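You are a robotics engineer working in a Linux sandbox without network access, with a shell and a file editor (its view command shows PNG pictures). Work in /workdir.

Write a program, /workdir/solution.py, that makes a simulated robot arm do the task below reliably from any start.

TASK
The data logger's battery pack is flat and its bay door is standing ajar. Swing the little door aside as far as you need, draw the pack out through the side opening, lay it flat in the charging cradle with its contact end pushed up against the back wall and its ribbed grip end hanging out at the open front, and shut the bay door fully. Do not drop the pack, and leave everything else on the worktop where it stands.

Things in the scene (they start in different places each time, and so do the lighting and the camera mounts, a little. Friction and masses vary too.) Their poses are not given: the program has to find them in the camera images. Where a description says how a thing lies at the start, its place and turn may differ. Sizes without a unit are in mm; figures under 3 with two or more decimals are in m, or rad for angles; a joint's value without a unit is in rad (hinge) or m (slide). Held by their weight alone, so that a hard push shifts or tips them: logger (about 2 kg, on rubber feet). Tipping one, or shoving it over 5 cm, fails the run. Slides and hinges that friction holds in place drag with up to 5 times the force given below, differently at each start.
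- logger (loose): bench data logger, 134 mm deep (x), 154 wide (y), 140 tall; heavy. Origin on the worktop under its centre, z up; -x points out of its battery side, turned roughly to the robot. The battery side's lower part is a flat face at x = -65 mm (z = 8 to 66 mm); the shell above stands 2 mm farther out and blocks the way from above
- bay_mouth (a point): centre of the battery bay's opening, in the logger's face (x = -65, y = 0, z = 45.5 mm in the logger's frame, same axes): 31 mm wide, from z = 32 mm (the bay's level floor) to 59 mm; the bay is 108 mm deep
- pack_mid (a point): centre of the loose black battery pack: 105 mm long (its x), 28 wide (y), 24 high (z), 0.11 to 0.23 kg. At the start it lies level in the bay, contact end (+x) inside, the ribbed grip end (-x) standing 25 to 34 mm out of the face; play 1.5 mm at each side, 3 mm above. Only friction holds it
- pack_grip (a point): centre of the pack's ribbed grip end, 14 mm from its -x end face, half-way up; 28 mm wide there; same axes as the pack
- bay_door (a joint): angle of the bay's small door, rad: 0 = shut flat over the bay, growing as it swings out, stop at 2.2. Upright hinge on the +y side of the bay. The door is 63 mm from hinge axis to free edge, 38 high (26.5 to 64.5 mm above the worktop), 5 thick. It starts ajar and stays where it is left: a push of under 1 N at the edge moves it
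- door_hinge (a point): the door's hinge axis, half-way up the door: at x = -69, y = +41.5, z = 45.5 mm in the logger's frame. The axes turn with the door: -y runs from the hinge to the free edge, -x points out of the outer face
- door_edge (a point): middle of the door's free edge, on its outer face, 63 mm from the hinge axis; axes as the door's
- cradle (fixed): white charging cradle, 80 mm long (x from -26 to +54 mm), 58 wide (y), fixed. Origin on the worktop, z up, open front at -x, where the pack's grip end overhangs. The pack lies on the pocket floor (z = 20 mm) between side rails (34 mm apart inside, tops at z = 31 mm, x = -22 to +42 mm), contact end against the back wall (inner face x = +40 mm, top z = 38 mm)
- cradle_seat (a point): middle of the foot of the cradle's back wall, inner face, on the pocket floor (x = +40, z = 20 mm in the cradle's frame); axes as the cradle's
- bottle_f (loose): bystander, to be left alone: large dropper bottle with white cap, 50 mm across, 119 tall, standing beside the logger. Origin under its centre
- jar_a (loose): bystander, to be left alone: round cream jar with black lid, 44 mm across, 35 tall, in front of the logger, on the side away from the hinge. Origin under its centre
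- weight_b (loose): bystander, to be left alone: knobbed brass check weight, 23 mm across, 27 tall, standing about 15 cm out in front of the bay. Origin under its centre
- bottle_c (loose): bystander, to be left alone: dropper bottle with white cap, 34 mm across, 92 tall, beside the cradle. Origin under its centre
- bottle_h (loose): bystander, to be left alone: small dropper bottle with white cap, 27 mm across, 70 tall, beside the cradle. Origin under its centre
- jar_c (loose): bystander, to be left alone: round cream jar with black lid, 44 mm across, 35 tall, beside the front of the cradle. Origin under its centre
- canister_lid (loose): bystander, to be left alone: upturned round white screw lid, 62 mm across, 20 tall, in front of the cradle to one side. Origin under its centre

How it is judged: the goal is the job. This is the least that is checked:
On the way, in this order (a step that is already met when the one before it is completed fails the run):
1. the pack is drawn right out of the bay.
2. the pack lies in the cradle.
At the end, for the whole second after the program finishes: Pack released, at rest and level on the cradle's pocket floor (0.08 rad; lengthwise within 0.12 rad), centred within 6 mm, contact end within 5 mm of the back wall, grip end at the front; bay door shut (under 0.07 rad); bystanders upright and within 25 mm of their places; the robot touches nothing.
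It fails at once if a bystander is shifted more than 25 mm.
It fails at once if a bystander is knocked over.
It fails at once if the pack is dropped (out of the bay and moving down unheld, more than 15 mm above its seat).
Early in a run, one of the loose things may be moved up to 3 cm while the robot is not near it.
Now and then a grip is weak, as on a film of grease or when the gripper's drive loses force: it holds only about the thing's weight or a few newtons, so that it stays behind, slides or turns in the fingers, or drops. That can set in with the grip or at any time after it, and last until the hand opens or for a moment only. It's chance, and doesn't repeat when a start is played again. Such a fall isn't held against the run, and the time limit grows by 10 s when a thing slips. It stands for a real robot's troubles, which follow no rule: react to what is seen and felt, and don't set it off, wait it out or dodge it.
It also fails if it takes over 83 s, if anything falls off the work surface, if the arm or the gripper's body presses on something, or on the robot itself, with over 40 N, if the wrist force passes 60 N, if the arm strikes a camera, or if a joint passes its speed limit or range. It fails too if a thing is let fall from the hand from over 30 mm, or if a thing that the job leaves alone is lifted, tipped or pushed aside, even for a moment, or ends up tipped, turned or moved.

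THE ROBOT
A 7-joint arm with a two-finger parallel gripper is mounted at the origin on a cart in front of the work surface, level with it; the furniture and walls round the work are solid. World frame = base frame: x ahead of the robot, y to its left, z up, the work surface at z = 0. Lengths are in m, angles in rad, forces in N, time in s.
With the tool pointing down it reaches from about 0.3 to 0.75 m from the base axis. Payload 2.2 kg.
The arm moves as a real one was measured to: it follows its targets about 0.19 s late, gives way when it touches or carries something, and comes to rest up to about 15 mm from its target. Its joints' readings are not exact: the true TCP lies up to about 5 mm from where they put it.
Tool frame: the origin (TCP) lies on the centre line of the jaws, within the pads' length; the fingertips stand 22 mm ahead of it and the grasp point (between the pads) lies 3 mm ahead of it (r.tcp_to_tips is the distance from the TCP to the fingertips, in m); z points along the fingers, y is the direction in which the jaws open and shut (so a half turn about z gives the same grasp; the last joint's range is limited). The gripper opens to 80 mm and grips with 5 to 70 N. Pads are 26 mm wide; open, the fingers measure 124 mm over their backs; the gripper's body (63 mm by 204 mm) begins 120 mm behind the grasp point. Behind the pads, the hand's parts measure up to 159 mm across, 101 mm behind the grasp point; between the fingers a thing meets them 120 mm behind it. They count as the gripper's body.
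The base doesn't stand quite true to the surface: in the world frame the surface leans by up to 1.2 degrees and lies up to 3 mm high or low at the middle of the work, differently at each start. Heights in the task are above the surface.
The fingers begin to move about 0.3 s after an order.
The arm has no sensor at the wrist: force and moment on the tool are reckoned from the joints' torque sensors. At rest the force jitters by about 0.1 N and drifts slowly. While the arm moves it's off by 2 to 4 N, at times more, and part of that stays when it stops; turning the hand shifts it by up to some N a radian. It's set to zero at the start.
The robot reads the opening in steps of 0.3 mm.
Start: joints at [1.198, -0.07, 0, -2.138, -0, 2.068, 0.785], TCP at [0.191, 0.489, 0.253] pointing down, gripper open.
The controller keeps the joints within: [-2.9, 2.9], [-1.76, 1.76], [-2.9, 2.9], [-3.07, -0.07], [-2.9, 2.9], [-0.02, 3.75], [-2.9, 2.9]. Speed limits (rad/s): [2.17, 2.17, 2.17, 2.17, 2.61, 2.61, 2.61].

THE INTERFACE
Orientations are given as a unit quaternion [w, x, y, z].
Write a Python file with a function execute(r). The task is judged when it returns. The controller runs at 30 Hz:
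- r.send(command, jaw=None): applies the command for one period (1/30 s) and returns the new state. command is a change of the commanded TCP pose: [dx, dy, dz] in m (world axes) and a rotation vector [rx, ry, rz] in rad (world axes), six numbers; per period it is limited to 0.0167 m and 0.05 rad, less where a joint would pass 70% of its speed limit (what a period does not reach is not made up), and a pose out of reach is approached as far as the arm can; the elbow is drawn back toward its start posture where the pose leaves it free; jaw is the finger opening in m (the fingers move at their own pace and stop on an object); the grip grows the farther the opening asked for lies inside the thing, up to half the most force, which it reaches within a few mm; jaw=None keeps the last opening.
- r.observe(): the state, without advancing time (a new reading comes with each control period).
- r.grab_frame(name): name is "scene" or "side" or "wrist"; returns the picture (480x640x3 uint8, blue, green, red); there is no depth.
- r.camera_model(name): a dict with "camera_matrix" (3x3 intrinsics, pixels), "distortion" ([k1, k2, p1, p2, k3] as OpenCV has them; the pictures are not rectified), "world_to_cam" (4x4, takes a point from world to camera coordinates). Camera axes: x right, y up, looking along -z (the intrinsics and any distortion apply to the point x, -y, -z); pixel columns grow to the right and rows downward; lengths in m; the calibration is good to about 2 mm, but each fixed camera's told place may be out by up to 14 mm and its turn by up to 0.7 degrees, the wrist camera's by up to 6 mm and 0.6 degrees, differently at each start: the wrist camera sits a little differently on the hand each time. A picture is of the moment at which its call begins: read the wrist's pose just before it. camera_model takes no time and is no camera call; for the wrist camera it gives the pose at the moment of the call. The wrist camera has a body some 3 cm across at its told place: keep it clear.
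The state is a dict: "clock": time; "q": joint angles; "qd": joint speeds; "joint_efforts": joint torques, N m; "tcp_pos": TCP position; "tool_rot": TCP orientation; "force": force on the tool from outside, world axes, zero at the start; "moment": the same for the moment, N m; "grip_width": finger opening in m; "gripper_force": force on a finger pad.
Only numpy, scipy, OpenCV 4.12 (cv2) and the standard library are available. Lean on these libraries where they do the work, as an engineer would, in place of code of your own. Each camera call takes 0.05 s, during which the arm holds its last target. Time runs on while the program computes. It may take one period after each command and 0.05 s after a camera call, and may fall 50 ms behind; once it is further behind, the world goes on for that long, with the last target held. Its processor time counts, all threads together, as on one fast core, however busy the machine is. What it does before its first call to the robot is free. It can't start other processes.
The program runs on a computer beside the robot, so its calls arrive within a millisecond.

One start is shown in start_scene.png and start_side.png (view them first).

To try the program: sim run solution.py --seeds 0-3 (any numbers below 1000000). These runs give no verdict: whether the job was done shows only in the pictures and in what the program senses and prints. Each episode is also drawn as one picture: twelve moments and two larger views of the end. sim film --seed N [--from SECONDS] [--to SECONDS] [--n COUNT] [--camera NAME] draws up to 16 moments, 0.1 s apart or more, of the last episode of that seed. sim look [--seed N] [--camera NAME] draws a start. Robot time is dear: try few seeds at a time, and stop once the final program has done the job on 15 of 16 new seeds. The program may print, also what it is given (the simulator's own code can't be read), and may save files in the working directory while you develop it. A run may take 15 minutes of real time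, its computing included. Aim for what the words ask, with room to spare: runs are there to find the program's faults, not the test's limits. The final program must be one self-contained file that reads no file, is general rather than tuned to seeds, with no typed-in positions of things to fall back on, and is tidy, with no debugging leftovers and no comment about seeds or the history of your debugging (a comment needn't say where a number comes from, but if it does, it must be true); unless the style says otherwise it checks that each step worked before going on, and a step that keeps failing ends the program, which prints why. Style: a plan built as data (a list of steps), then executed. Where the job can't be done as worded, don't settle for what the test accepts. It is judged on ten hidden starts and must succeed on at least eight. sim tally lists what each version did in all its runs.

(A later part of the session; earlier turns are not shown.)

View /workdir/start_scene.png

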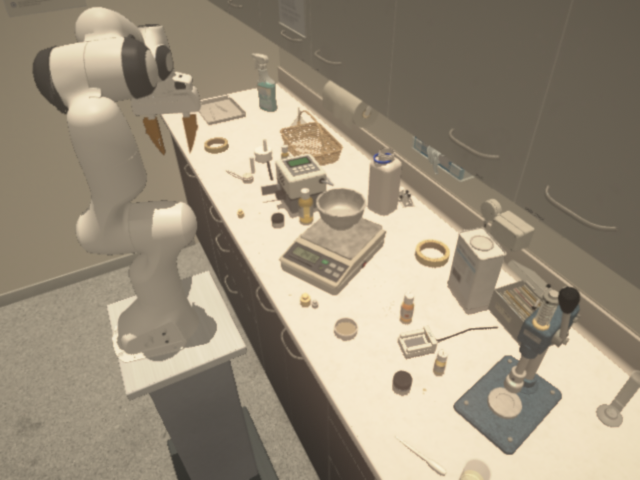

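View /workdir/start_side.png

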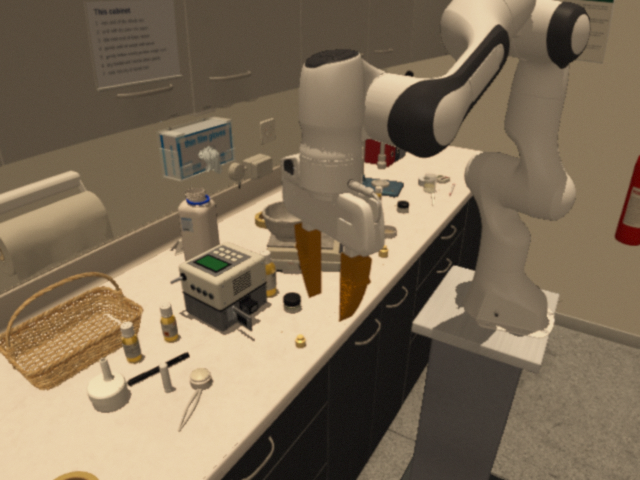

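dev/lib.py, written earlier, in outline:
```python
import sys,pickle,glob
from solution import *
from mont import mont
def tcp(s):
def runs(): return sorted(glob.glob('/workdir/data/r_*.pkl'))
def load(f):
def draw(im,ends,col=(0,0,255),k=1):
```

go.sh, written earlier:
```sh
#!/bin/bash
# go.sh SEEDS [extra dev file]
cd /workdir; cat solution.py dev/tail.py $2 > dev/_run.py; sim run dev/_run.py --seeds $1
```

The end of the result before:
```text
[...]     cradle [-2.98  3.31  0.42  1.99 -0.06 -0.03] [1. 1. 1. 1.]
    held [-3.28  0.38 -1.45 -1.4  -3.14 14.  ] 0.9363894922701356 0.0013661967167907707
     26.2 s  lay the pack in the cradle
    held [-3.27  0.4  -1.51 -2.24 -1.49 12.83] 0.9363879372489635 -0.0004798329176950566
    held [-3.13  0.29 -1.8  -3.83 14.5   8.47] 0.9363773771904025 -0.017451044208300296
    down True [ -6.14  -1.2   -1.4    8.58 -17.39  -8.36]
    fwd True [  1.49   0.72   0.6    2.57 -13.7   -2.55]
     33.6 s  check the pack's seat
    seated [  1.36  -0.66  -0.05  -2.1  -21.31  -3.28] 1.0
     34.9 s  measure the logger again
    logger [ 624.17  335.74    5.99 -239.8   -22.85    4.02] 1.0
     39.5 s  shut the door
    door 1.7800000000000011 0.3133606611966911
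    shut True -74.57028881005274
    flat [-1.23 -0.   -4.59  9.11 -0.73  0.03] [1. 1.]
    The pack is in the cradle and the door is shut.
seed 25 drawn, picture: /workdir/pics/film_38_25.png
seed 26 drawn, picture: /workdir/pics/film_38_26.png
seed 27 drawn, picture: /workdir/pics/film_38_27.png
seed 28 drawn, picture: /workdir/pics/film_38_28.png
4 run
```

```bash
cd /workdir && rm -rf dev/claim_*; echo '[[5.2,99,0.0277,1],[5.3,0.9,0.0278,1],[3.6,0.6,0.029,1],[2.6,99,0.0277,1]]' > dev/faults.json; dev/go.sh 29-32 dev/fault.py | grep -v -E "calibrate|spot the|qmin|^    logger|true force"
```

View /workdir/pics/film_38_27.png

```text
seed 29: ran (73.75 s, 11.2 s of it while the program computed)
  peaks (forces smoothed over 0.04 s; joint_speed as a share of its limit): {'wrist_N': 26.48, 'joint_speed': 0.52}
  printed:
    data/r_1799216166.670_0ce1.pkl
      0.0 s  find the cradle
    cradle [ 485.04 -388.33   16.64  -56.9    -0.04   -0.04]
      3.6 s  measure the logger
      6.8 s  open the door
    door 1.8400000000000012 0.35302894287713243
     12.2 s  find the pack
    stub [-46.     2.05  44.86  -0.73   0.01   0.11] 29 0.6899597852848187
     12.5 s  grip the pack
    grip 0.026025 34.98377574591359 [   36.26     0.      20.67    -2.87  -301.68 -3140.95]
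     17.4 s  draw the pack out
    FAULT [3.6, 0.6, 0.029, 1] 17.4167
    held [-0.09  0.62 -2.19 -4.16 36.39 18.4 ] 0.8784392605784561 -0.04015653804049671
     19.8 s  lift the pack
    held [-0.67  0.73 -1.1  -5.45 -4.67 20.81] 0.9203966693244552 -0.008720419199864968
     21.4 s  carry the pack
     22.1 s  failed: the pack has slipped out of the fingers
     22.1 s  find the pack
    fallen [ 501.13  378.31   22.61 1448.09   43.67   27.94] 0.5189780711601871
    fallen [  457.41   322.89    58.97 -1746.21  -130.39    18.66] 0.46493435663679133
    fallen [463.02 116.9   82.98 474.34  35.39   1.54] 0.5172884543519599
    fallen [  498.3    304.94    21.53 -1656.01    23.82   -10.12] 0.5241462572939268
    fallen [527.43 164.98  98.46 465.78  44.78  18.55] 0.5216487524313516
     32.3 s  failed: the pack is nowhere in sight with its label up
     32.3 s  find the pack
    fallen [ 488.81  377.06   51.3  1411.31   78.38   66.55] 0.44513029331349435
    fallen [ 362.51  363.83    9.7  2269.88    1.42  -68.83] 0.5532968815710809
    fallen [463.05 116.94  83.05 471.97  44.27   7.77] 0.5095807837603025
    fallen [  498.24   304.87    21.3  -1653.88    35.09   -16.36] 0.5217400454044672
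    fallen [527.87 166.08  99.82 501.37 -13.79  10.2 ] 0.5029044785530966
     43.2 s  failed: the pack is nowhere in sight with its label up
     43.2 s  find the pack
    fallen [ 489.2   377.12   50.34 1409.76   82.06   68.21] 0.4707955503456301
    fallen [ 362.49  363.71    9.81 2266.29   12.07  -66.46] 0.5509533901433196
    fallen [454.12 110.48  78.74 464.4   74.91 -15.8 ] 0.45810011468205014
    fallen [  498.02   304.97    21.78 -1650.64    44.34   -17.92] 0.5293871423466813
    fallen [528.62 164.95  97.61 541.28 -77.67   9.48] 0.5035196780181083
     54.2 s  failed: the pack is nowhere in sight with its label up
     54.2 s  find the pack
    fallen [ 490.16  377.24   48.15 1420.89   63.56   69.44] 0.5215435998682153
    fallen [ 362.48  363.85    9.74 2271.26   -1.89  -68.16] 0.5518381329916677
    fallen [ 362.2   371.95  -17.36 -843.6    35.2    26.25] 0.6666399317105716
    near [ 357.73  364.94  -28.43 -870.63  -44.29    2.31] 0.813533002576526
     64.0 s  grip the pack
     66.7 s  failed: the hand has run into something
     66.7 s  grip the pack
     68.6 s  failed: the hand has run into something
     68.6 s  grip the pack
     70.5 s  failed: the hand has run into something
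     70.5 s  grip the pack
     72.5 s  failed: the hand has run into something
    Giving up: could not grip the pack in 4 tries: the hand has run into something.
seed 30: stopped at 28.40 s: the arm or the gripper's body pressed on something with over 40 N (arm wrist2 on wall_cab_b_c6) (28.4 s, 0.65 s of it while the program computed)
  peaks (forces smoothed over 0.04 s; joint_speed as a share of its limit): {'wrist_N': 3.83, 'joint_speed': 0.39}
  printed:
    data/r_1799216166.658_2c74.pkl
      0.0 s  find the cradle
    cradle [ 601.66 -295.03    7.31 -198.72   -0.09   -0.03]
      3.7 s  measure the logger
      6.9 s  open the door
    door 1.7800000000000011 0.2314305937783881
     12.4 s  find the pack
    stub [-43.12   1.85  44.6    1.15   0.16  -0.  ] 27 1.0
     12.6 s  grip the pack
    grip 0.026025 34.94676545262337 [   39.94     0.      21.44     0.23  -299.49 -3140.46]
     16.8 s  draw the pack out
    FAULT [5.3, 0.9, 0.0278, 1] 16.8333
    held [-0.19  0.71 -2.15 -4.32  3.91 14.09] 0.9363475172398498 -0.023615851194364677
     19.3 s  lift the pack
    held [-0.18  0.71 -2.17 -4.75  0.59 13.08] 0.9363478821621218 -0.025652823476037215
     20.9 s  carry the pack
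     23.5 s  failed: the pack has slipped out of the fingers
     23.5 s  find the pack
    fallen [  472.43  -275.47    14.67 -2892.95    -5.07     3.8 ] 1.0
seed 31: ran (41.85 s, 1.32 s of it while the program computed)
  peaks (forces smoothed over 0.04 s; joint_speed as a share of its limit): {'wrist_N': 6.28, 'joint_speed': 0.48}
  printed:
    data/r_1799216166.679_4492.pkl
      0.0 s  find the cradle
    cradle [ 617.29  308.23   15.33 -160.24   -0.19   -0.  ]
      5.9 s  measure the logger
      8.9 s  open the door
    door 1.740000000000001 0.2813763036878674
     14.5 s  find the pack
    stub [-44.62   1.77  44.14   2.36   0.14  -0.13] 29 1.0
     14.8 s  grip the pack
    grip 0.026025 34.99799340963364 [  37.82    0.     20.78   -0.86 -301.34 3139.49]
     18.2 s  draw the pack out
    FAULT [2.6, 99, 0.0277, 1] 18.175
    held [ 0.82 -0.17 -2.44  0.99 15.41 -1.2 ] 0.8754113405649924 -0.02713666417402253
     20.6 s  lift the pack
    held [  -31.08    -0.04    30.01    -0.46 -1077.02     0.54] 0.9835645042851064 1.054921884762447
    held [ -15.86   -0.72   21.48    8.86 -438.34  -11.32] 0.30361824218985667 0.22418669244524125
     23.7 s  failed: the pack is not clear in the hand
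     23.7 s  lift the pack
    held [  -30.95    -0.1     29.46     4.07 -1079.71     3.13] 0.9591148594976286 0.855683588183556
     24.9 s  carry the pack
    held [  -59.49    -0.01    33.38     0.26 -1730.1     -0.07] 0.983031560174281 1.7154851398953563
    cradle [-0.11 -1.74 -1.63  9.05 -0.    0.01] [1. 1. 1. 1.]
    held [  -59.48    -0.03    33.42     0.71 -1729.56    -0.25] 0.9830322553365254 1.7297016936912981
     28.8 s  lay the pack in the cradle
    held [  -59.82     0.02    33.41    -0.43 -1737.08     0.17] 0.9662355701732375 1.5373461605666392
    held [  -65.12     0.07    32.31    -0.99 -1842.88     0.4 ] 0.6504309947813441 1.6412762971115822
    held [  -29.44     0.09    -8.93     1.86 -1257.3     -1.68] 0.9688313980331279 1.0584079084037807
    held [  -81.14    -1.8     13.85     0.43 -2116.53    -0.05] 0.30718542784748637 1.916475004673993
     38.3 s  failed: the pack is not clear in the hand
     38.3 s  lift the pack
    held [  -81.71    -1.93    15.51     0.5  -2119.46    -0.05] 0.3157703443646222 1.9079267759165965
     40.0 s  failed: the pack is not clear in the hand
     40.0 s  lift the pack
    held [  -76.6     -1.01     5.12     0.46 -2084.35     0.02] 0.33968509978919936 1.8730073866269144
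     40.2 s  failed: the pack is not clear in the hand
     40.2 s  lift the pack
    held [  -73.25    -0.42    -1.7      0.54 -2061.18    -0.01] 0.3490467997451614 1.8510532685234824
     40.4 s  failed: the pack is not clear in the hand
    Giving up: could not lift the pack in 4 tries: the pack is not clear in the hand.
seed 32: ran (59.4 s, 2.17 s of it while the program computed)
  peaks (forces smoothed over 0.04 s; joint_speed as a share of its limit): {'wrist_N': 7.68, 'joint_speed': 0.7}
  printed:
    data/r_1799216166.658_9e9b.pkl
      0.0 s  find the cradle
    cradle [486.6  301.35   9.73 103.37  -0.02  -0.  ]
      2.6 s  measure the logger
      5.6 s  open the door
    door 1.8800000000000012 0.3494089091537935
     11.3 s  find the pack
    stub [-43.37   1.29  44.36   1.25   0.24  -0.09] 27 1.0
     11.5 s  grip the pack
    grip 0.026025 34.95826452970505 [  37.83    0.     21.45    0.87 -301.07 3141.19]
     16.5 s  draw the pack out
    FAULT [5.2, 99, 0.0277, 1] 16.5167
    held [ 0.49 -0.2  -2.42  1.76 -3.92 -4.52] 0.9204465159047742 -0.0020484042296150667
     18.9 s  lift the pack
    held [ 0.49 -0.17 -2.43  1.4  -6.49 -4.47] 0.920447784981793 -0.011268593879279828
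     20.5 s  carry the pack
    held [  -52.46     0.09    34.36     1.39 -1571.33    -0.5 ] 0.9913403537874953 1.5670596726819812
    cradle [-0.62 -1.4  -2.4   9.87  0.03  0.04] [1. 1. 1. 1.]
    held [  -52.25     0.13    33.94     1.38 -1572.22    -0.17] 1.0 1.5792530562800708
     24.1 s  lay the pack in the cradle
    held [  -52.22     0.15    33.89     1.11 -1571.95    -0.08] 0.9418392632359378 1.3760776100539696
    held [  -49.63     0.03    35.47     2.34 -1514.63    -1.18] 0.8698750797214457 1.3208512065745446
    held [  -7.36    0.26    9.62   -6.21 -347.35   -0.8 ] 0.9692119002858647 0.15600323625750598
    held [  -4.39    0.32    4.99   -2.41 -187.41    1.15] 0.9345104083471665 -0.004248098424037042
    down False [-38.73   3.6   -6.83  -1.12  -4.26   9.61]
    held [ -13.55   -0.13   17.03    8.1  -538.98   -1.44] 0.9853776945986475 0.3497105457890799
    held [  -41.53    -0.05    29.88     2.77 -1275.32    -2.33] 0.9212046648522096 1.0745682974444335
    held [  -41.85    -0.02    30.1      2.85 -1279.5     -2.24] 0.9878296769330465 1.0784393525865574
    held [  -9.05   -0.06   11.88    5.11 -297.69   -2.48] 0.9844381538666854 0.0995331863574788
    held [  -6.46    0.16    7.7    -2.92 -166.77   -1.58] 0.9886657355942937 -0.031573050838341755
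    down False [-38.13   1.39  -7.57  -2.51 -31.59   1.86]
     42.3 s  failed: the pack is not down between the rails
     42.3 s  lift the pack
    held [  -59.51     0.05    32.72     0.56 -1605.92     0.24] 0.8340990256347934 1.402155577257383
     44.0 s  carry the pack
    held [  -59.08     0.09    31.61     0.75 -1605.67     0.37] 0.8860089761626607 1.5903356402303737
    cradle [-0.5   1.23  0.53 -6.69  0.02  0.01] [0.94 1.   1.   1.  ]
    held [  -59.1      0.1     31.53     0.72 -1605.96     0.3 ] 1.0 1.6128443389745977
     46.2 s  lay the pack in the cradle
    held [  -59.48     0.07    32.72     0.27 -1605.92     0.43] 0.834258818213851 1.4038897113646507
    held [  -65.46     0.11    28.59     0.78 -1743.26    -0.15] 1.0 1.5408788552230286
    held [  -43.68     0.18    -5.48    -0.73 -1516.86     0.45] 0.6281124527165401 1.3087241818767243
    held [  -67.27     0.19     3.07    -0.33 -2067.       0.06] 0.295674701355253 1.8772134106764482
     55.6 s  failed: the pack is not clear in the hand
     55.6 s  lift the pack
    held [  -69.35     0.17     1.      -0.16 -2121.52     0.08] 0.2998240869080036 1.9172604194478158
     57.4 s  failed: the pack is not clear in the hand
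     57.4 s  lift the pack
    held [  -69.15     0.2      1.03    -0.27 -2117.58     0.12] 0.3171869812371032 1.9230958258779447
     57.5 s  failed: the pack is not clear in the hand
     57.5 s  lift the pack
    held [  -69.32     0.19     0.92    -0.22 -2121.56     0.12] 0.30587260388779375 1.9256017033481962
     57.7 s  failed: the pack is not clear in the hand
     57.7 s  lift the pack
    held [  -69.32     0.18     0.97     0.03 -2121.06     0.06] 0.2896980928759441 1.9249352417831316
     57.9 s  failed: the pack is not clear in the hand
    Giving up: could not lift the pack in 4 tries: the pack is not clear in the hand.
seed 29 drawn, picture: /workdir/pics/film_42_29.png
seed 30 drawn, picture: /workdir/pics/film_42_30.png
seed 31 drawn, picture: /workdir/pics/film_42_31.png
seed 32 drawn, picture: /workdir/pics/film_42_32.png
4 run
```

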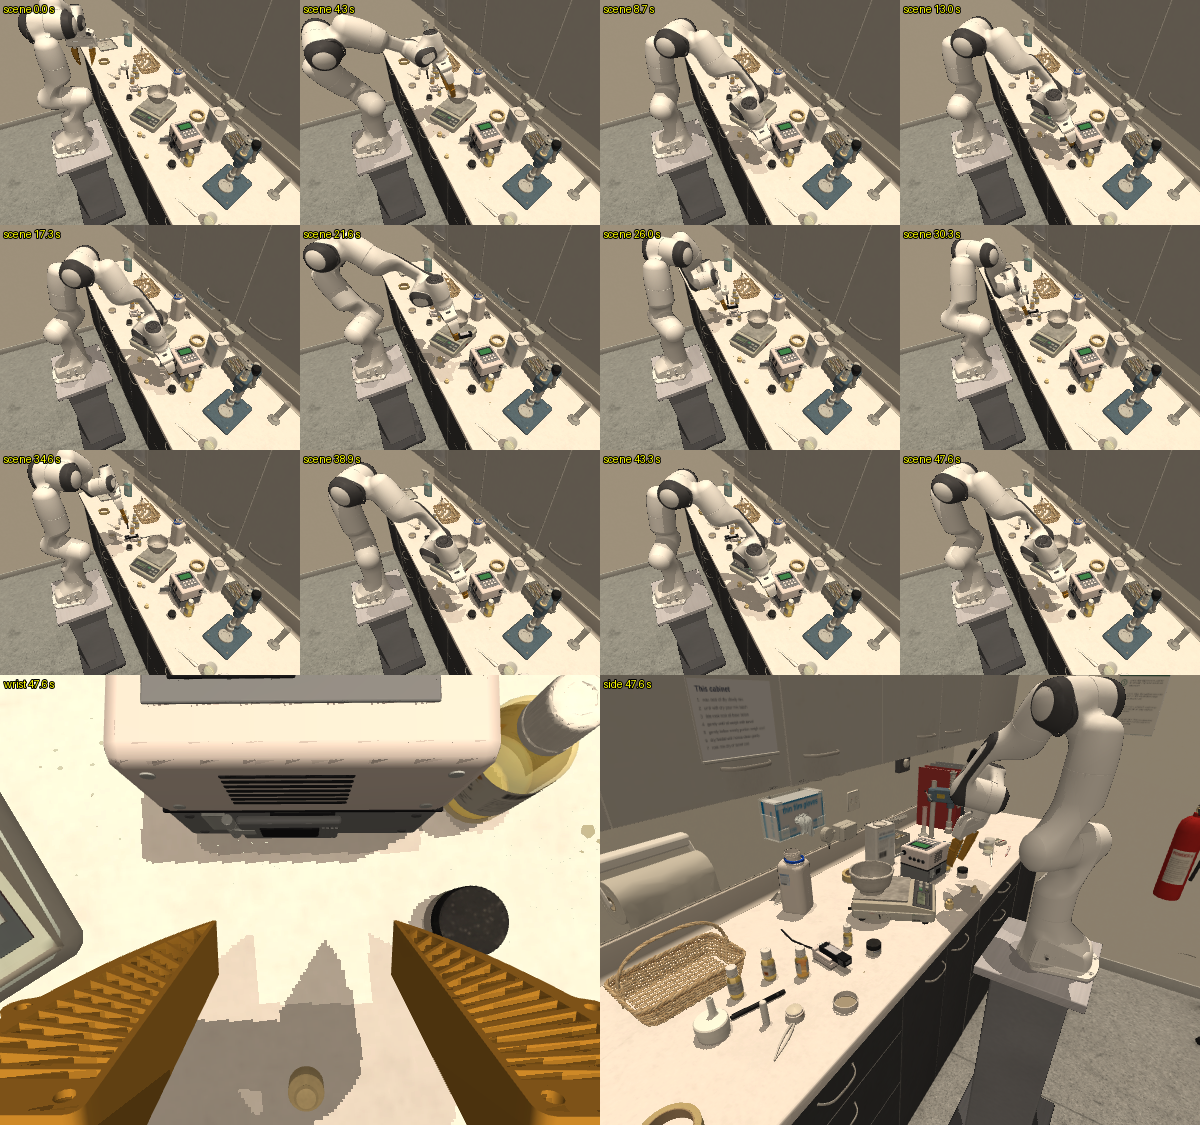

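```bash
cd /workdir && python3 - <<'E'
import sys;sys.path.insert(0,'dev')
from lib import *
for nm,f in (('a','data/r_1799216166.658_9e9b.pkl'),('b','data/r_1799216166.679_4492.pkl')):
    vs,_=load(f)
    idx=[i for i,v in enumerate(vs) if v.s['clock']>20][:20]
    ims=[overlay(vs[i],vs[min(i+1,len(vs)-1)].j) for i in idx]
    m=mont(ims,4);cv2.imwrite(f'pics/{nm}.png',cv2.resize(m,None,fx=.75,fy=.75,interpolation=cv2.INTER_AREA))
E
```

View /workdir/pics/a.png

View /workdir/pics/b.png

View /workdir/pics/film_42_29.png

View /workdir/pics/film_42_30.png

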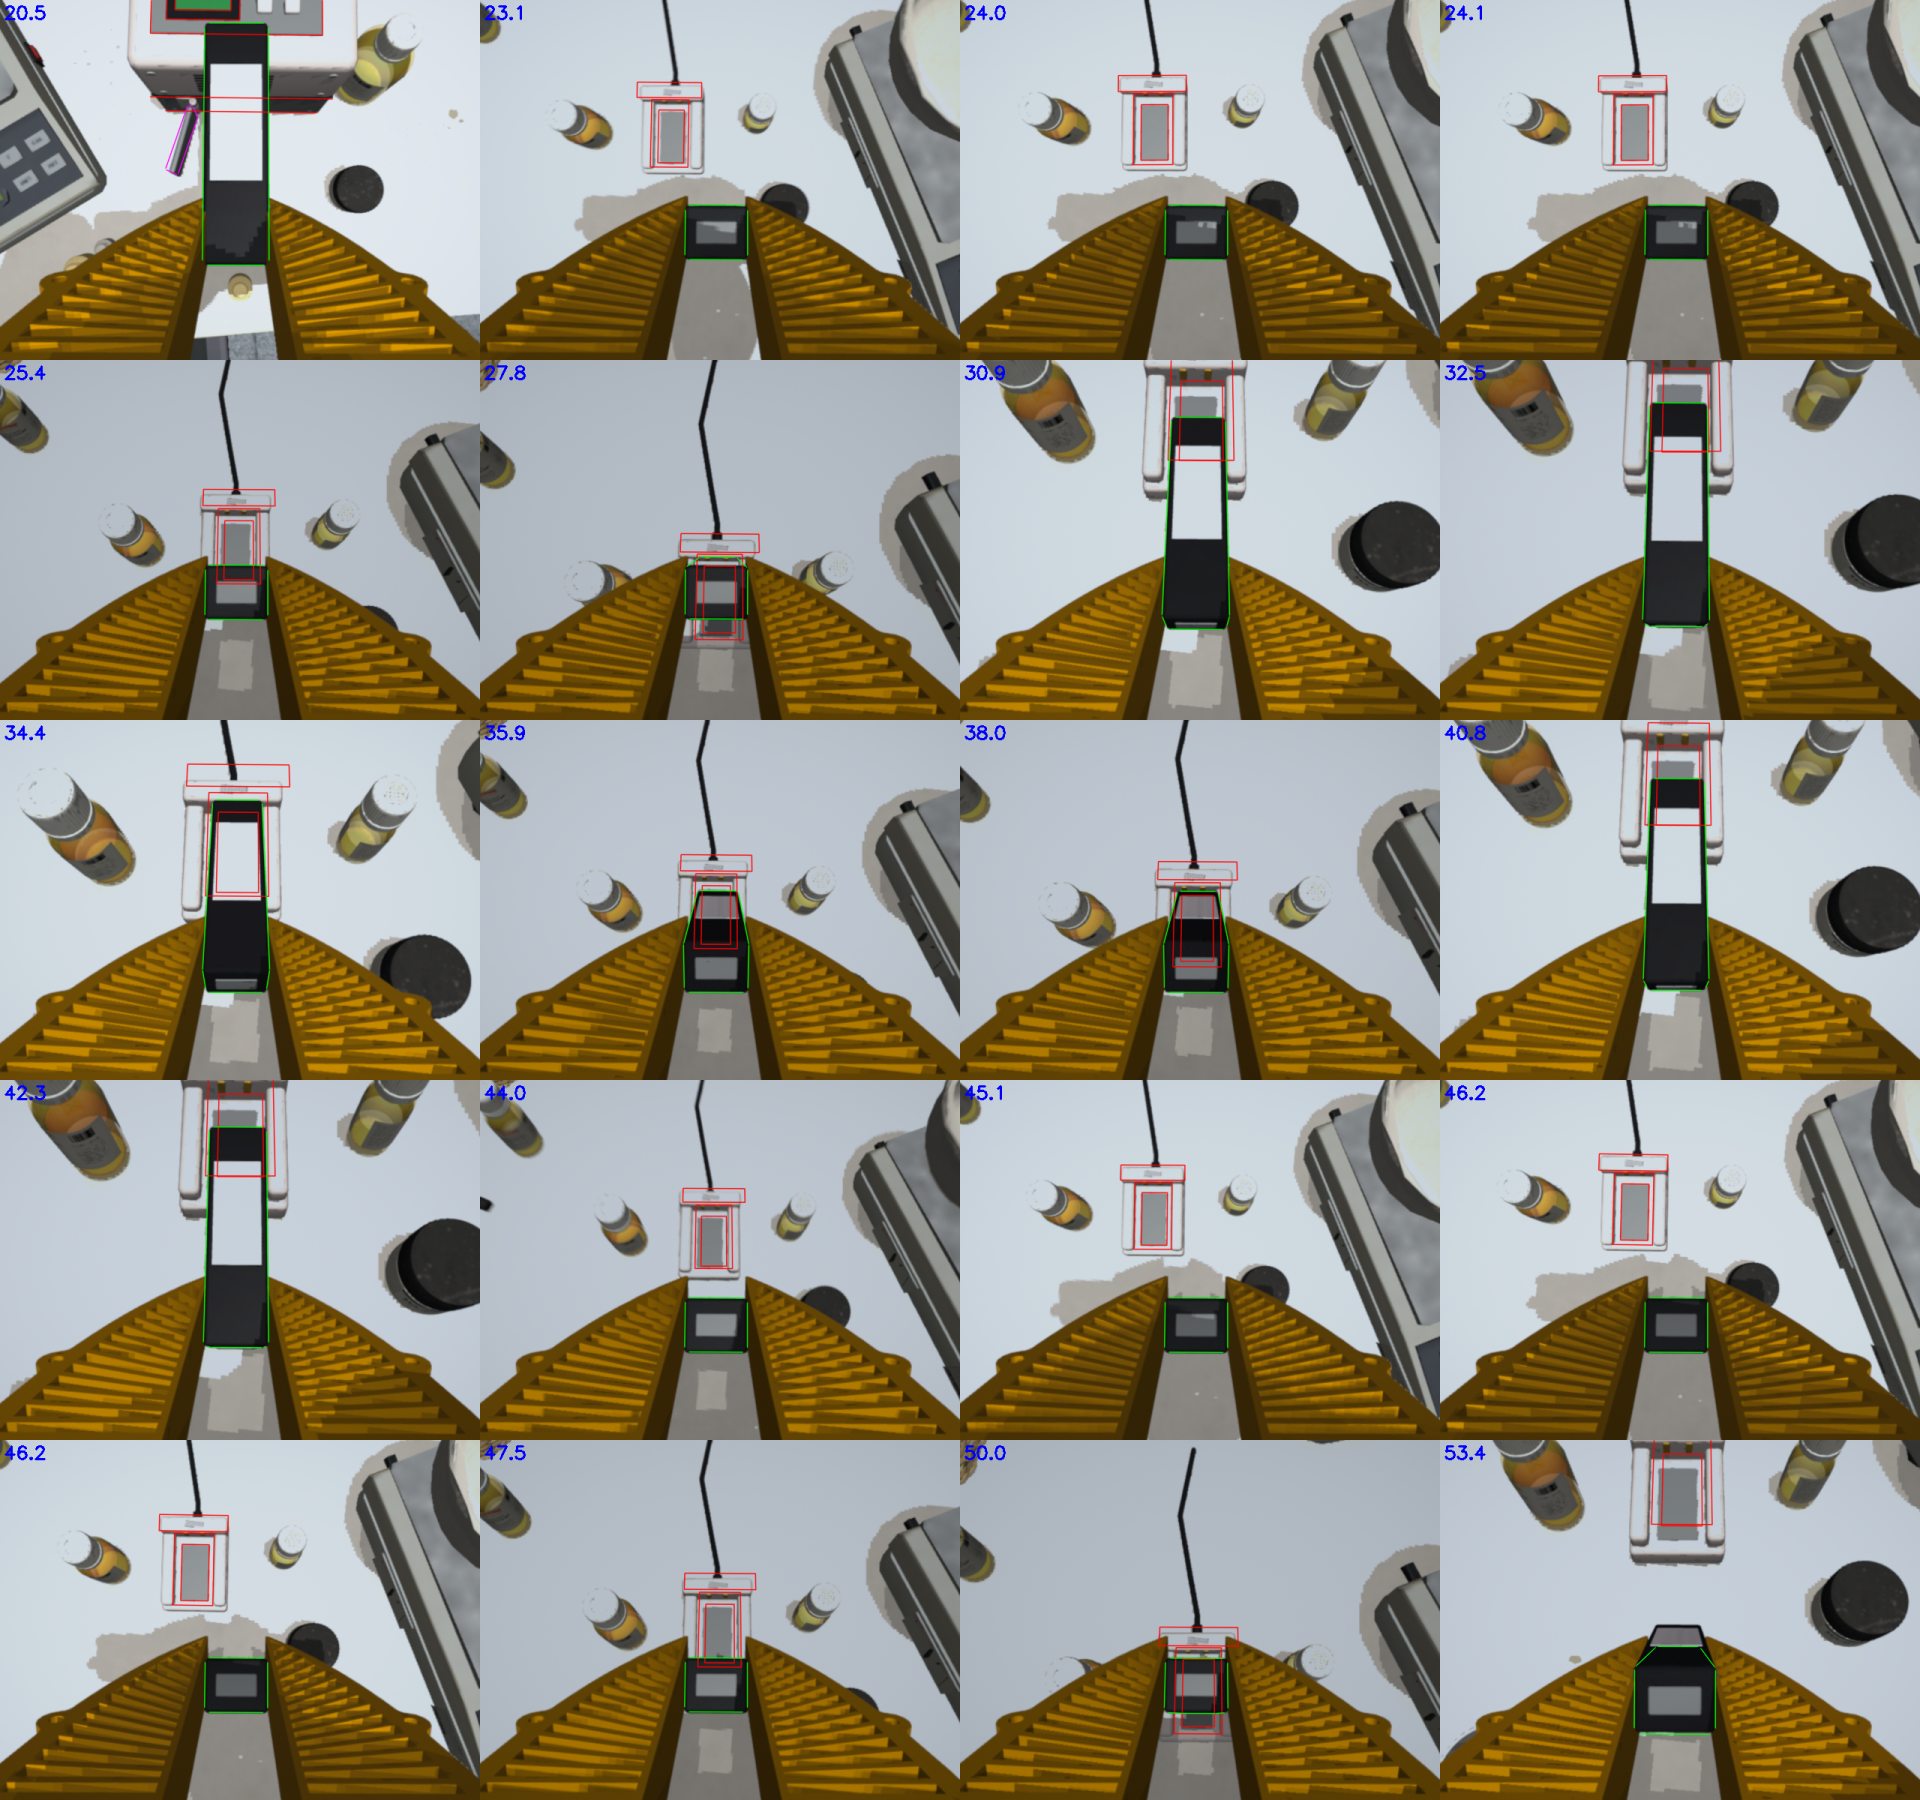

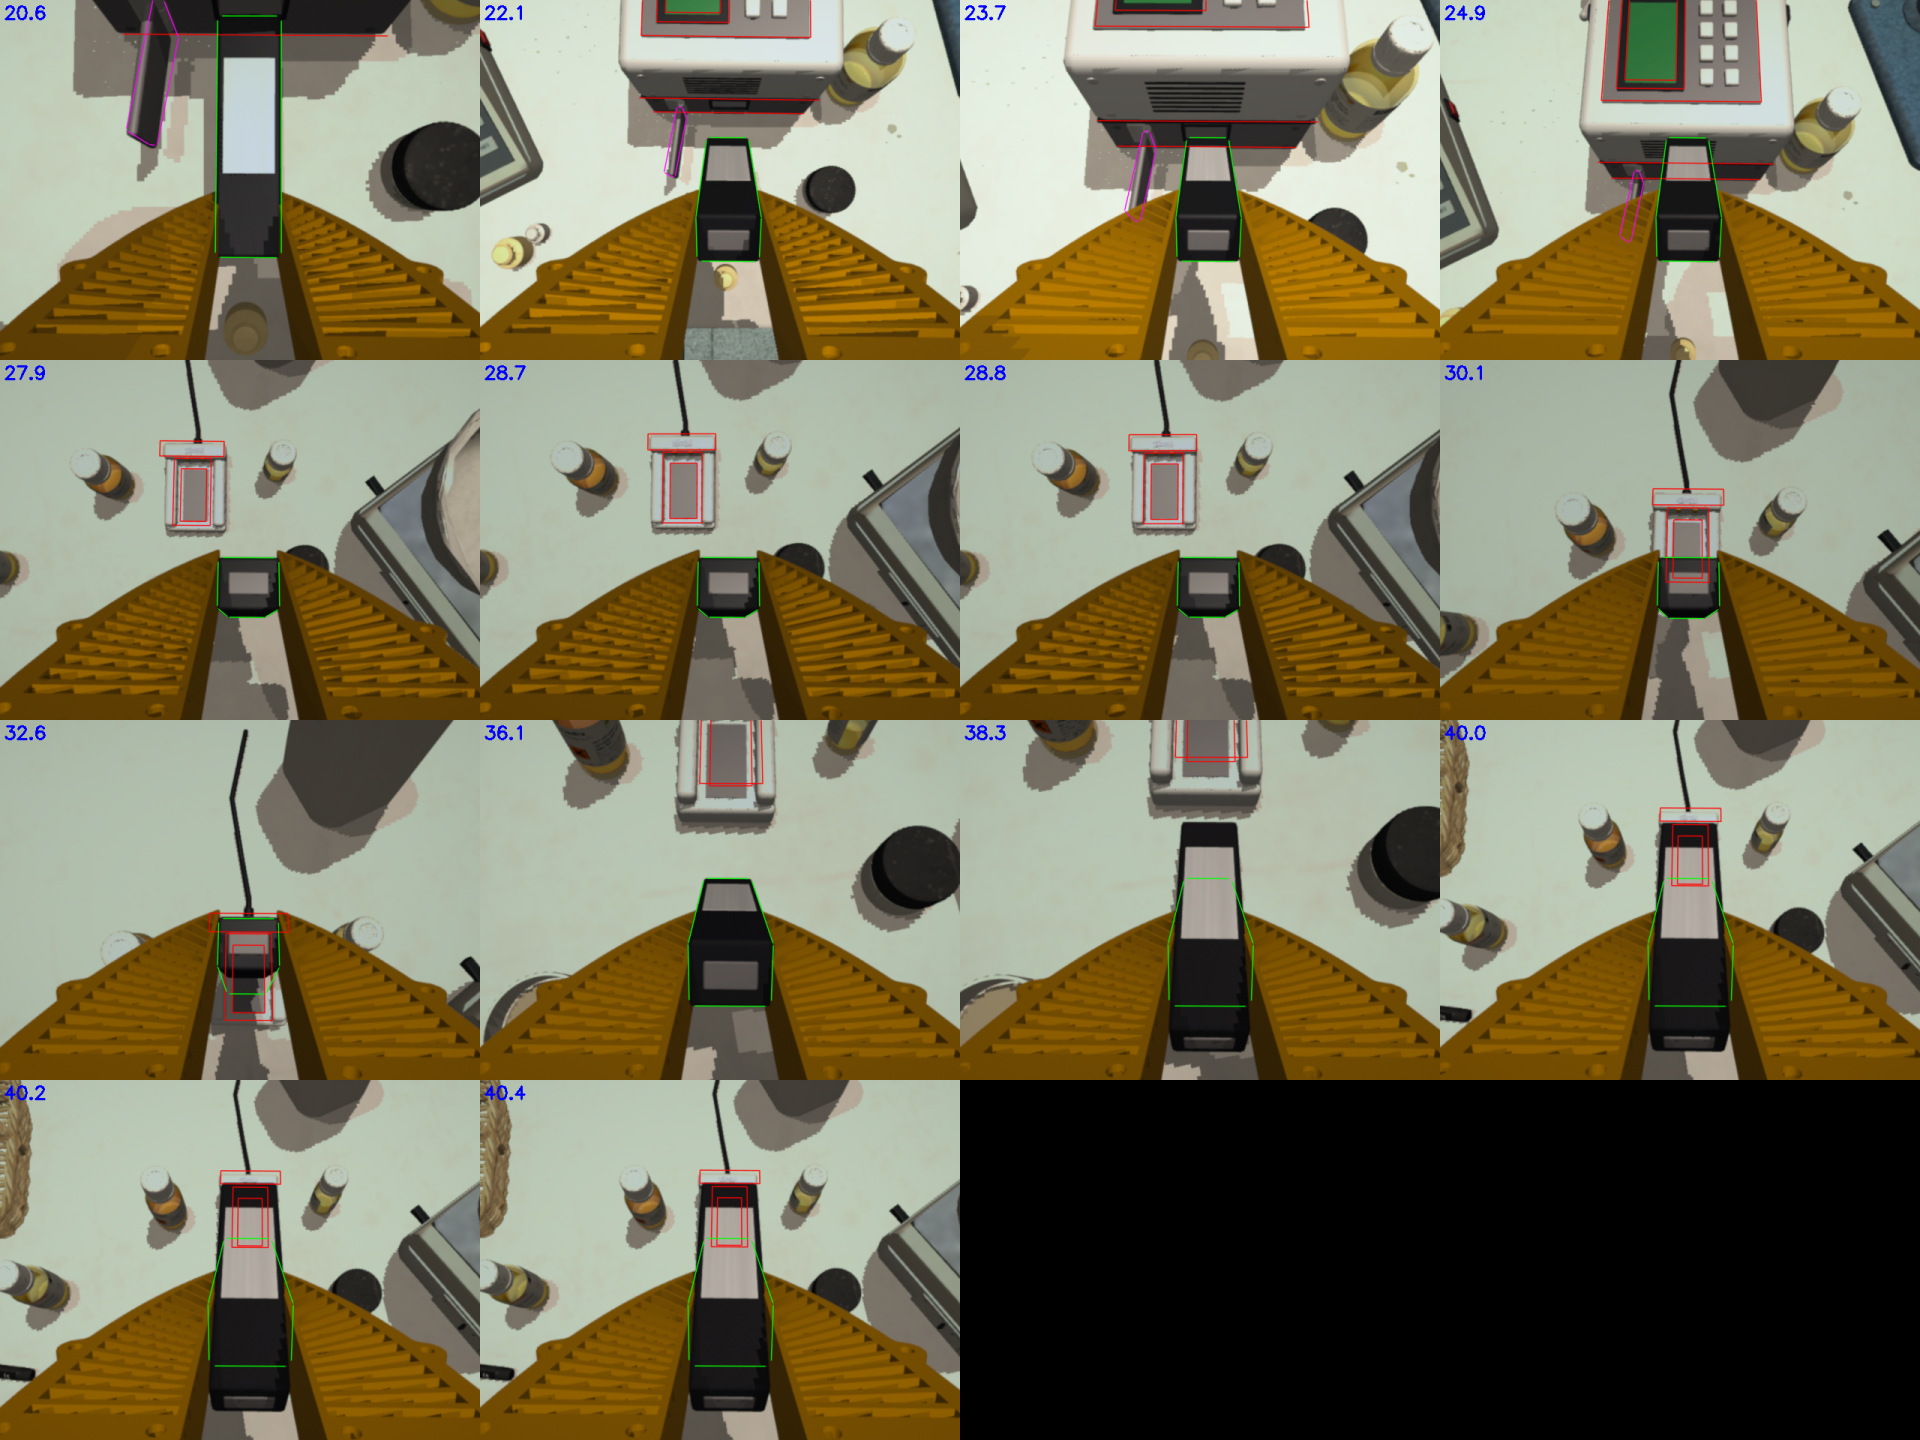

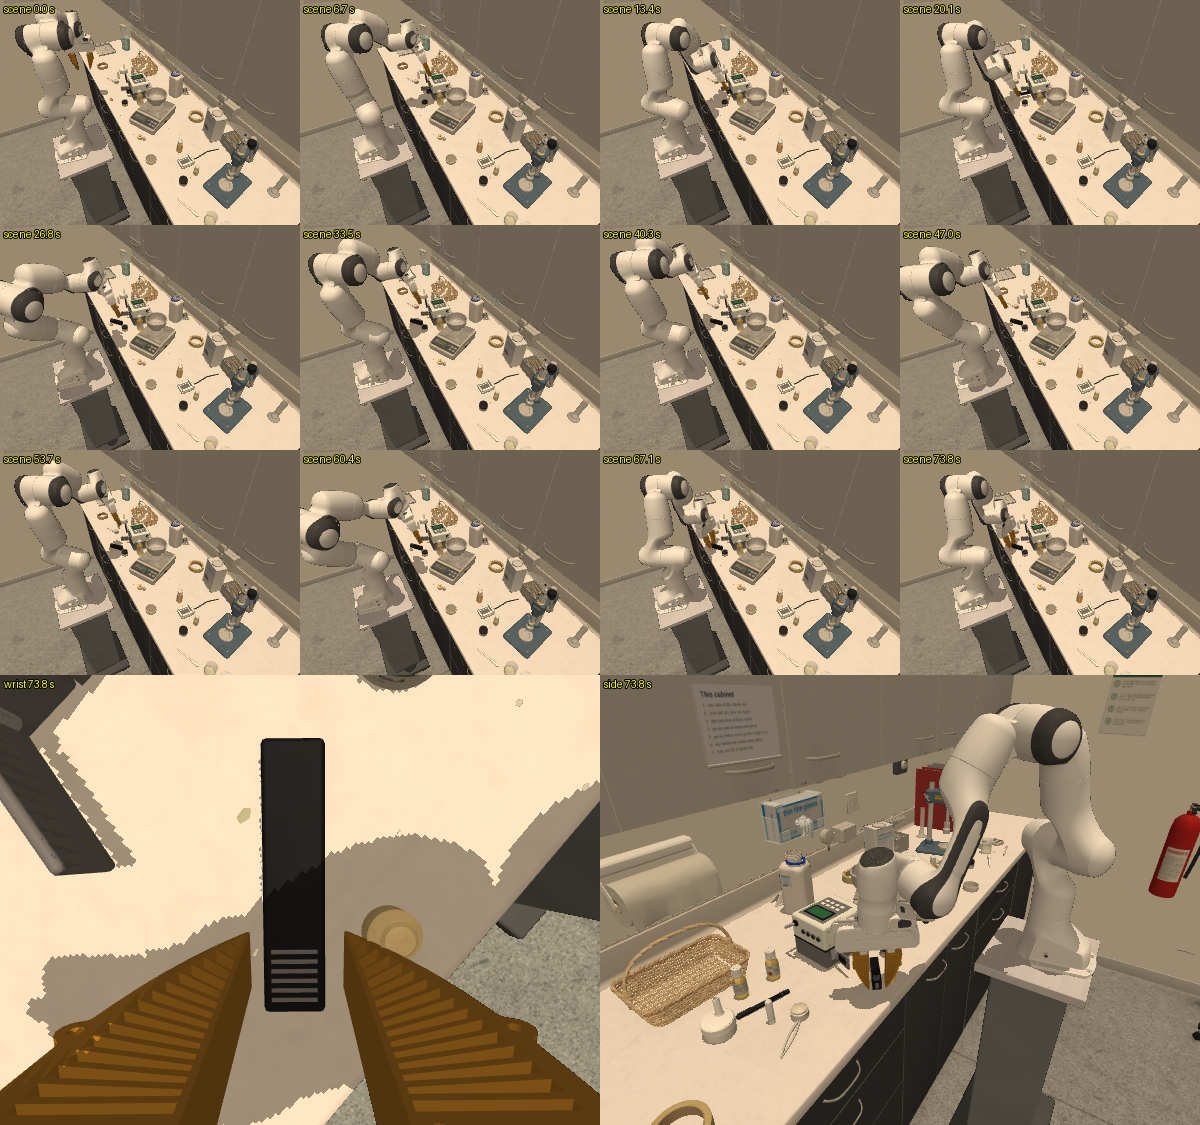

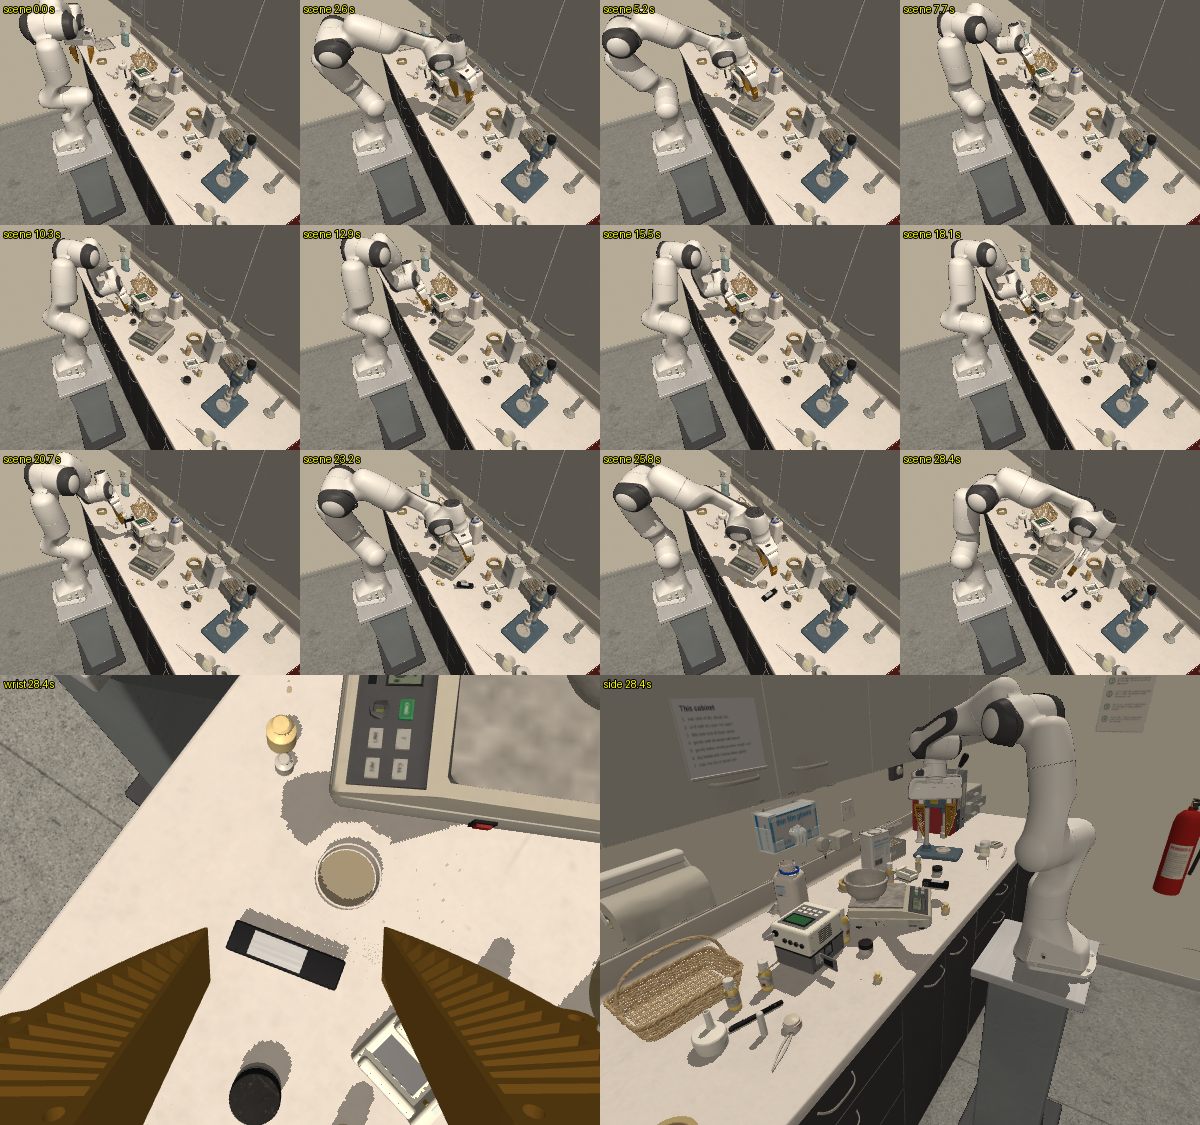

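```bash
cd /workdir && ls -la data | tail -8; python3 - <<'E'
import sys;sys.path.insert(0,'dev')
from lib import *
import os
for f in runs()[-4:]:
    try: vs,log=load(f)
    except Exception as e: print(f,e); continue
    s=log[-1][0];T=tcp(s);print(f,s['clock'],coordinates(T@pose(roll=np.pi)),apply(T,[0,0,-.33]),s['q'])
# wrist reach in good runs
for f in runs()[-12:-4]:
    try: vs,log=load(f)
    except Exception as e: continue
    W=np.array([apply(tcp(l[0]),[0,0,-.33]) for l in log]);i=W[:,0].argmax();hi=W[W[:,2]>.5];print(W[i],hi[hi[:,0].argmax()])
vs,log=load('data/r_1799216166.679_4492.pkl')
for l in log:
    s=l[0]
    if 32.6<s['clock']<36.3 and round(s['clock']*30)%4==0: print(round(s['clock'],2),s['tcp_pos']*1000,s['force'],l[3][:3]*1000)
E
cat dev/probe2.py | head -40
```

```text
-rw-r--r-- 1 agent agent 17004346 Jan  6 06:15 r_1799216109.504_8616.pkl
-rw-r--r-- 1 agent agent 16919958 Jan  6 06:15 r_1799216109.505_d563.pkl
-rw-r--r-- 1 agent agent 16845185 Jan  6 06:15 r_1799216109.591_dff2.pkl
-rw-r--r-- 1 agent agent 16947804 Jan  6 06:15 r_1799216109.608_4a18.pkl
-rw-r--r-- 1 agent agent  9050937 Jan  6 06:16 r_1799216166.658_2c74.pkl
-rw-r--r-- 1 agent agent 30994129 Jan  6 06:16 r_1799216166.658_9e9b.pkl
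-rw-r--r-- 1 agent agent 26534979 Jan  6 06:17 r_1799216166.670_0ce1.pkl
-rw-r--r-- 1 agent agent 21340652 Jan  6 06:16 r_1799216166.679_4492.pkl
/workdir/data/r_1799216166.658_2c74.pkl 28.3667 [ 0.47 -0.27  0.23  2.17 -0.3  -0.02] [ 0.52 -0.35  0.55] [-0.37  0.24 -0.23 -1.77  0.18  1.73 -2.04]
/workdir/data/r_1799216166.658_9e9b.pkl 57.875 [ 0.37  0.29  0.22  0.1  -0.5   0.01] [0.22 0.27 0.51] [-1.37  0.72  2.18 -2.66 -1.24  2.19  2.31]
/workdir/data/r_1799216166.670_0ce1.pkl 72.45 [ 0.33  0.4   0.02 -0.87 -0.14  0.01] [0.3  0.43 0.35] [ 1.05  0.33 -0.13 -2.31 -0.19  2.61  2.74]
/workdir/data/r_1799216166.679_4492.pkl 40.3583 [ 0.51  0.33  0.23 -0.15 -0.51  0.  ] [0.35 0.35 0.51] [ 0.8  -0.01 -0.13 -2.27 -0.66  2.52  2.1 ]
[ 0.42 -0.01  0.59] [ 0.42 -0.01  0.59]
[0.42 0.34 0.44] [0.42 0.34 0.51]
[0.43 0.26 0.46] [0.43 0.26 0.53]
[ 0.41 -0.02  0.59] [ 0.41 -0.02  0.59]
[0.44 0.38 0.37] [0.43 0.4  0.55]
[ 0.36 -0.27  0.37] [ 0.36 -0.26  0.55]
[ 0.37 -0.24  0.37] [ 0.37 -0.24  0.55]
[ 0.43 -0.37  0.37] [ 0.43 -0.41  0.5 ]
32.8 [625.94 306.27 166.94] [-2.48 -3.12 -0.79] [-1.63 -0.91 -0.27]
32.93 [625.6  305.97 166.42] [-2.58 -2.78  0.39] [-1.18 -0.56 -0.73]
33.07 [623.15 303.87 161.24] [-3.96 -4.15 -0.2 ] [ 1.76  1.8  -0.24]
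33.2 [622.62 303.81 153.32] [-3.26 -4.9  -0.47] [3.06 2.28 0.28]
33.33 [622.77 304.55 145.72] [-3.36 -4.51 -1.49] [3.58 1.89 1.5 ]
33.47 [622.83 304.92 142.8 ] [-2.97 -3.79 -1.9 ] [3.39 1.72 2.12]
33.6 [623.11 306.51 143.75] [-2.76 -3.51 -1.36] [0.99 0.47 1.39]
33.73 [621.76 309.05 145.2 ] [-1.43 -2.81 -2.42] [-2.2  -1.38  0.71]
33.87 [616.1  310.31 145.44] [-1.02 -3.51 -3.15] [-3.32 -1.6   1.08]
34.0 [607.27 312.05 145.57] [-0.11 -3.54 -1.26] [-3.14 -1.99  1.02]
34.13 [597.12 313.77 145.22] [ 0.13 -2.98 -0.49] [-3.15 -2.13  0.49]
34.27 [585.69 315.71 143.07] [ 0.94 -2.05 -0.25] [-2.94 -2.33  0.45]
34.4 [573.56 317.59 139.23] [ 0.83 -2.65 -0.38] [-2.59 -2.39  0.52]
34.53 [561.37 319.36 133.84] [-0.72 -2.01  0.69] [-2.21 -2.33  0.43]
34.67 [549.59 320.86 126.71] [-0.69 -2.41  1.14] [-1.71 -2.08  0.42]
34.8 [538.57 322.   117.95] [-0.35 -4.31  1.15] [-0.99 -1.62  0.61]
34.93 [529.04 321.96 109.76] [-0.7  -4.29  5.43] [-0.38 -0.2  -0.83]
35.07 [524.42 322.82 106.01] [-0.89 -4.27  6.44] [-3.09  0.08 -7.28]
35.2 [517.08 323.69  97.72] [-1.17 -4.    6.52] [-1.41  0.09 -9.22]
35.33 [511.86 324.61  87.88] [-3.12 -2.8   7.52] [-0.26 -0.2  -9.03]
35.47 [508.96 325.11  78.87] [-3.12 -2.87  7.82] [-0.05 -0.28 -8.57]
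35.6 [506.34 325.48  71.01] [-2.47 -4.16  6.84] [ 0.94 -0.4  -7.67]
35.73 [504.46 325.77  65.78] [-2.69 -4.05  7.21] [ 1.98 -0.56 -7.38]
35.87 [503.57 325.75  63.13] [-2.15 -4.47  5.5 ] [ 2.53 -0.48 -7.26]
36.0 [503.25 325.42  62.04] [-2.45 -4.14  4.6 ] [ 2.8  -0.15 -6.73]
36.27 [503.15 325.23  61.64] [-1.98 -3.69  4.31] [ 2.91  0.04 -6.26]
import sys,os,pickle
sys.path.insert(0,'/workdir/dev')
from vis import *
np.set_printoptions(precision=3,suppress=True,linewidth=150)
def execute(r):
    arm=Arm(r);shots=[]
    def shot(tag,n='wrist'):
        arm.state=s=r.observe();m=r.camera_model(n);im=r.grab_frame(n);shots.append((tag,s,m,im));return View(im,m,arm.tcp)
    def go(T,**k):
        arm.move(T,**k);t=arm.state['clock'];arm.settle();print(f"{t:.1f} +{arm.state['clock']-t:.2f}",twist(arm.tcp,T)*1000,arm.state['q'],arm.state['force'])
    L=find_screen(shot('scene','scene'));print(L[:3,3],yaw_of(L))
    def logger():
        go(L@hand_pose(-.1,0,.27,.2));L2=find_screen(shot('L'));print(L2[:3,3],yaw_of(L2))
        for x,y,z,t,w in [(-.02,0,.22,0,0),(-.04,-.04,.24,.1,.6),(-.04,.04,.24,.1,-.6),(-.13,0,.19,.6,0),(-.15,0,.2,.75,0),(-.13,.01,.12,.4,0)]:
            go(L2@pose(x,y,z,w)@hand_pose(0,0,0,t));shot('L')
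        arm.jaw=0
        go(L2@hand_pose(-.14,-.01,.09,.4));arm.settle(1e-5,.7);shot('Lc');arm.jaw=.08
        arm.move(L2@hand_pose(-.12,0,.27,.2))
    def cradle():
        go(pose(L[0,3]-.06,-L[1,3])@hand_pose(0,0,.27,.2));C=find_label(shot('C'));print(C[:3,3],yaw_of(C))
        for x,y,z,t,w in [(-.0,0,.13,0,0),(-.03,-.02,.14,.1,.7),(-.03,.02,.14,.1,-.7),(-.08,0,.13,.7,0),(-.06,0,.07,.4,0)]:
            go(C@pose(x,y,z,w)@hand_pose(0,0,0,t));shot('C')
        arm.move(C@hand_pose(-.08,0,.27,.2))
    for f in ((logger,cradle) if L[1,3]>0 else (cradle,logger)): f()
    k=len([f for f in os.listdir('data') if f.startswith('p2_')])
    pickle.dump((shots,arm.log),open(f'data/p2_{k}.pkl','wb'))
```

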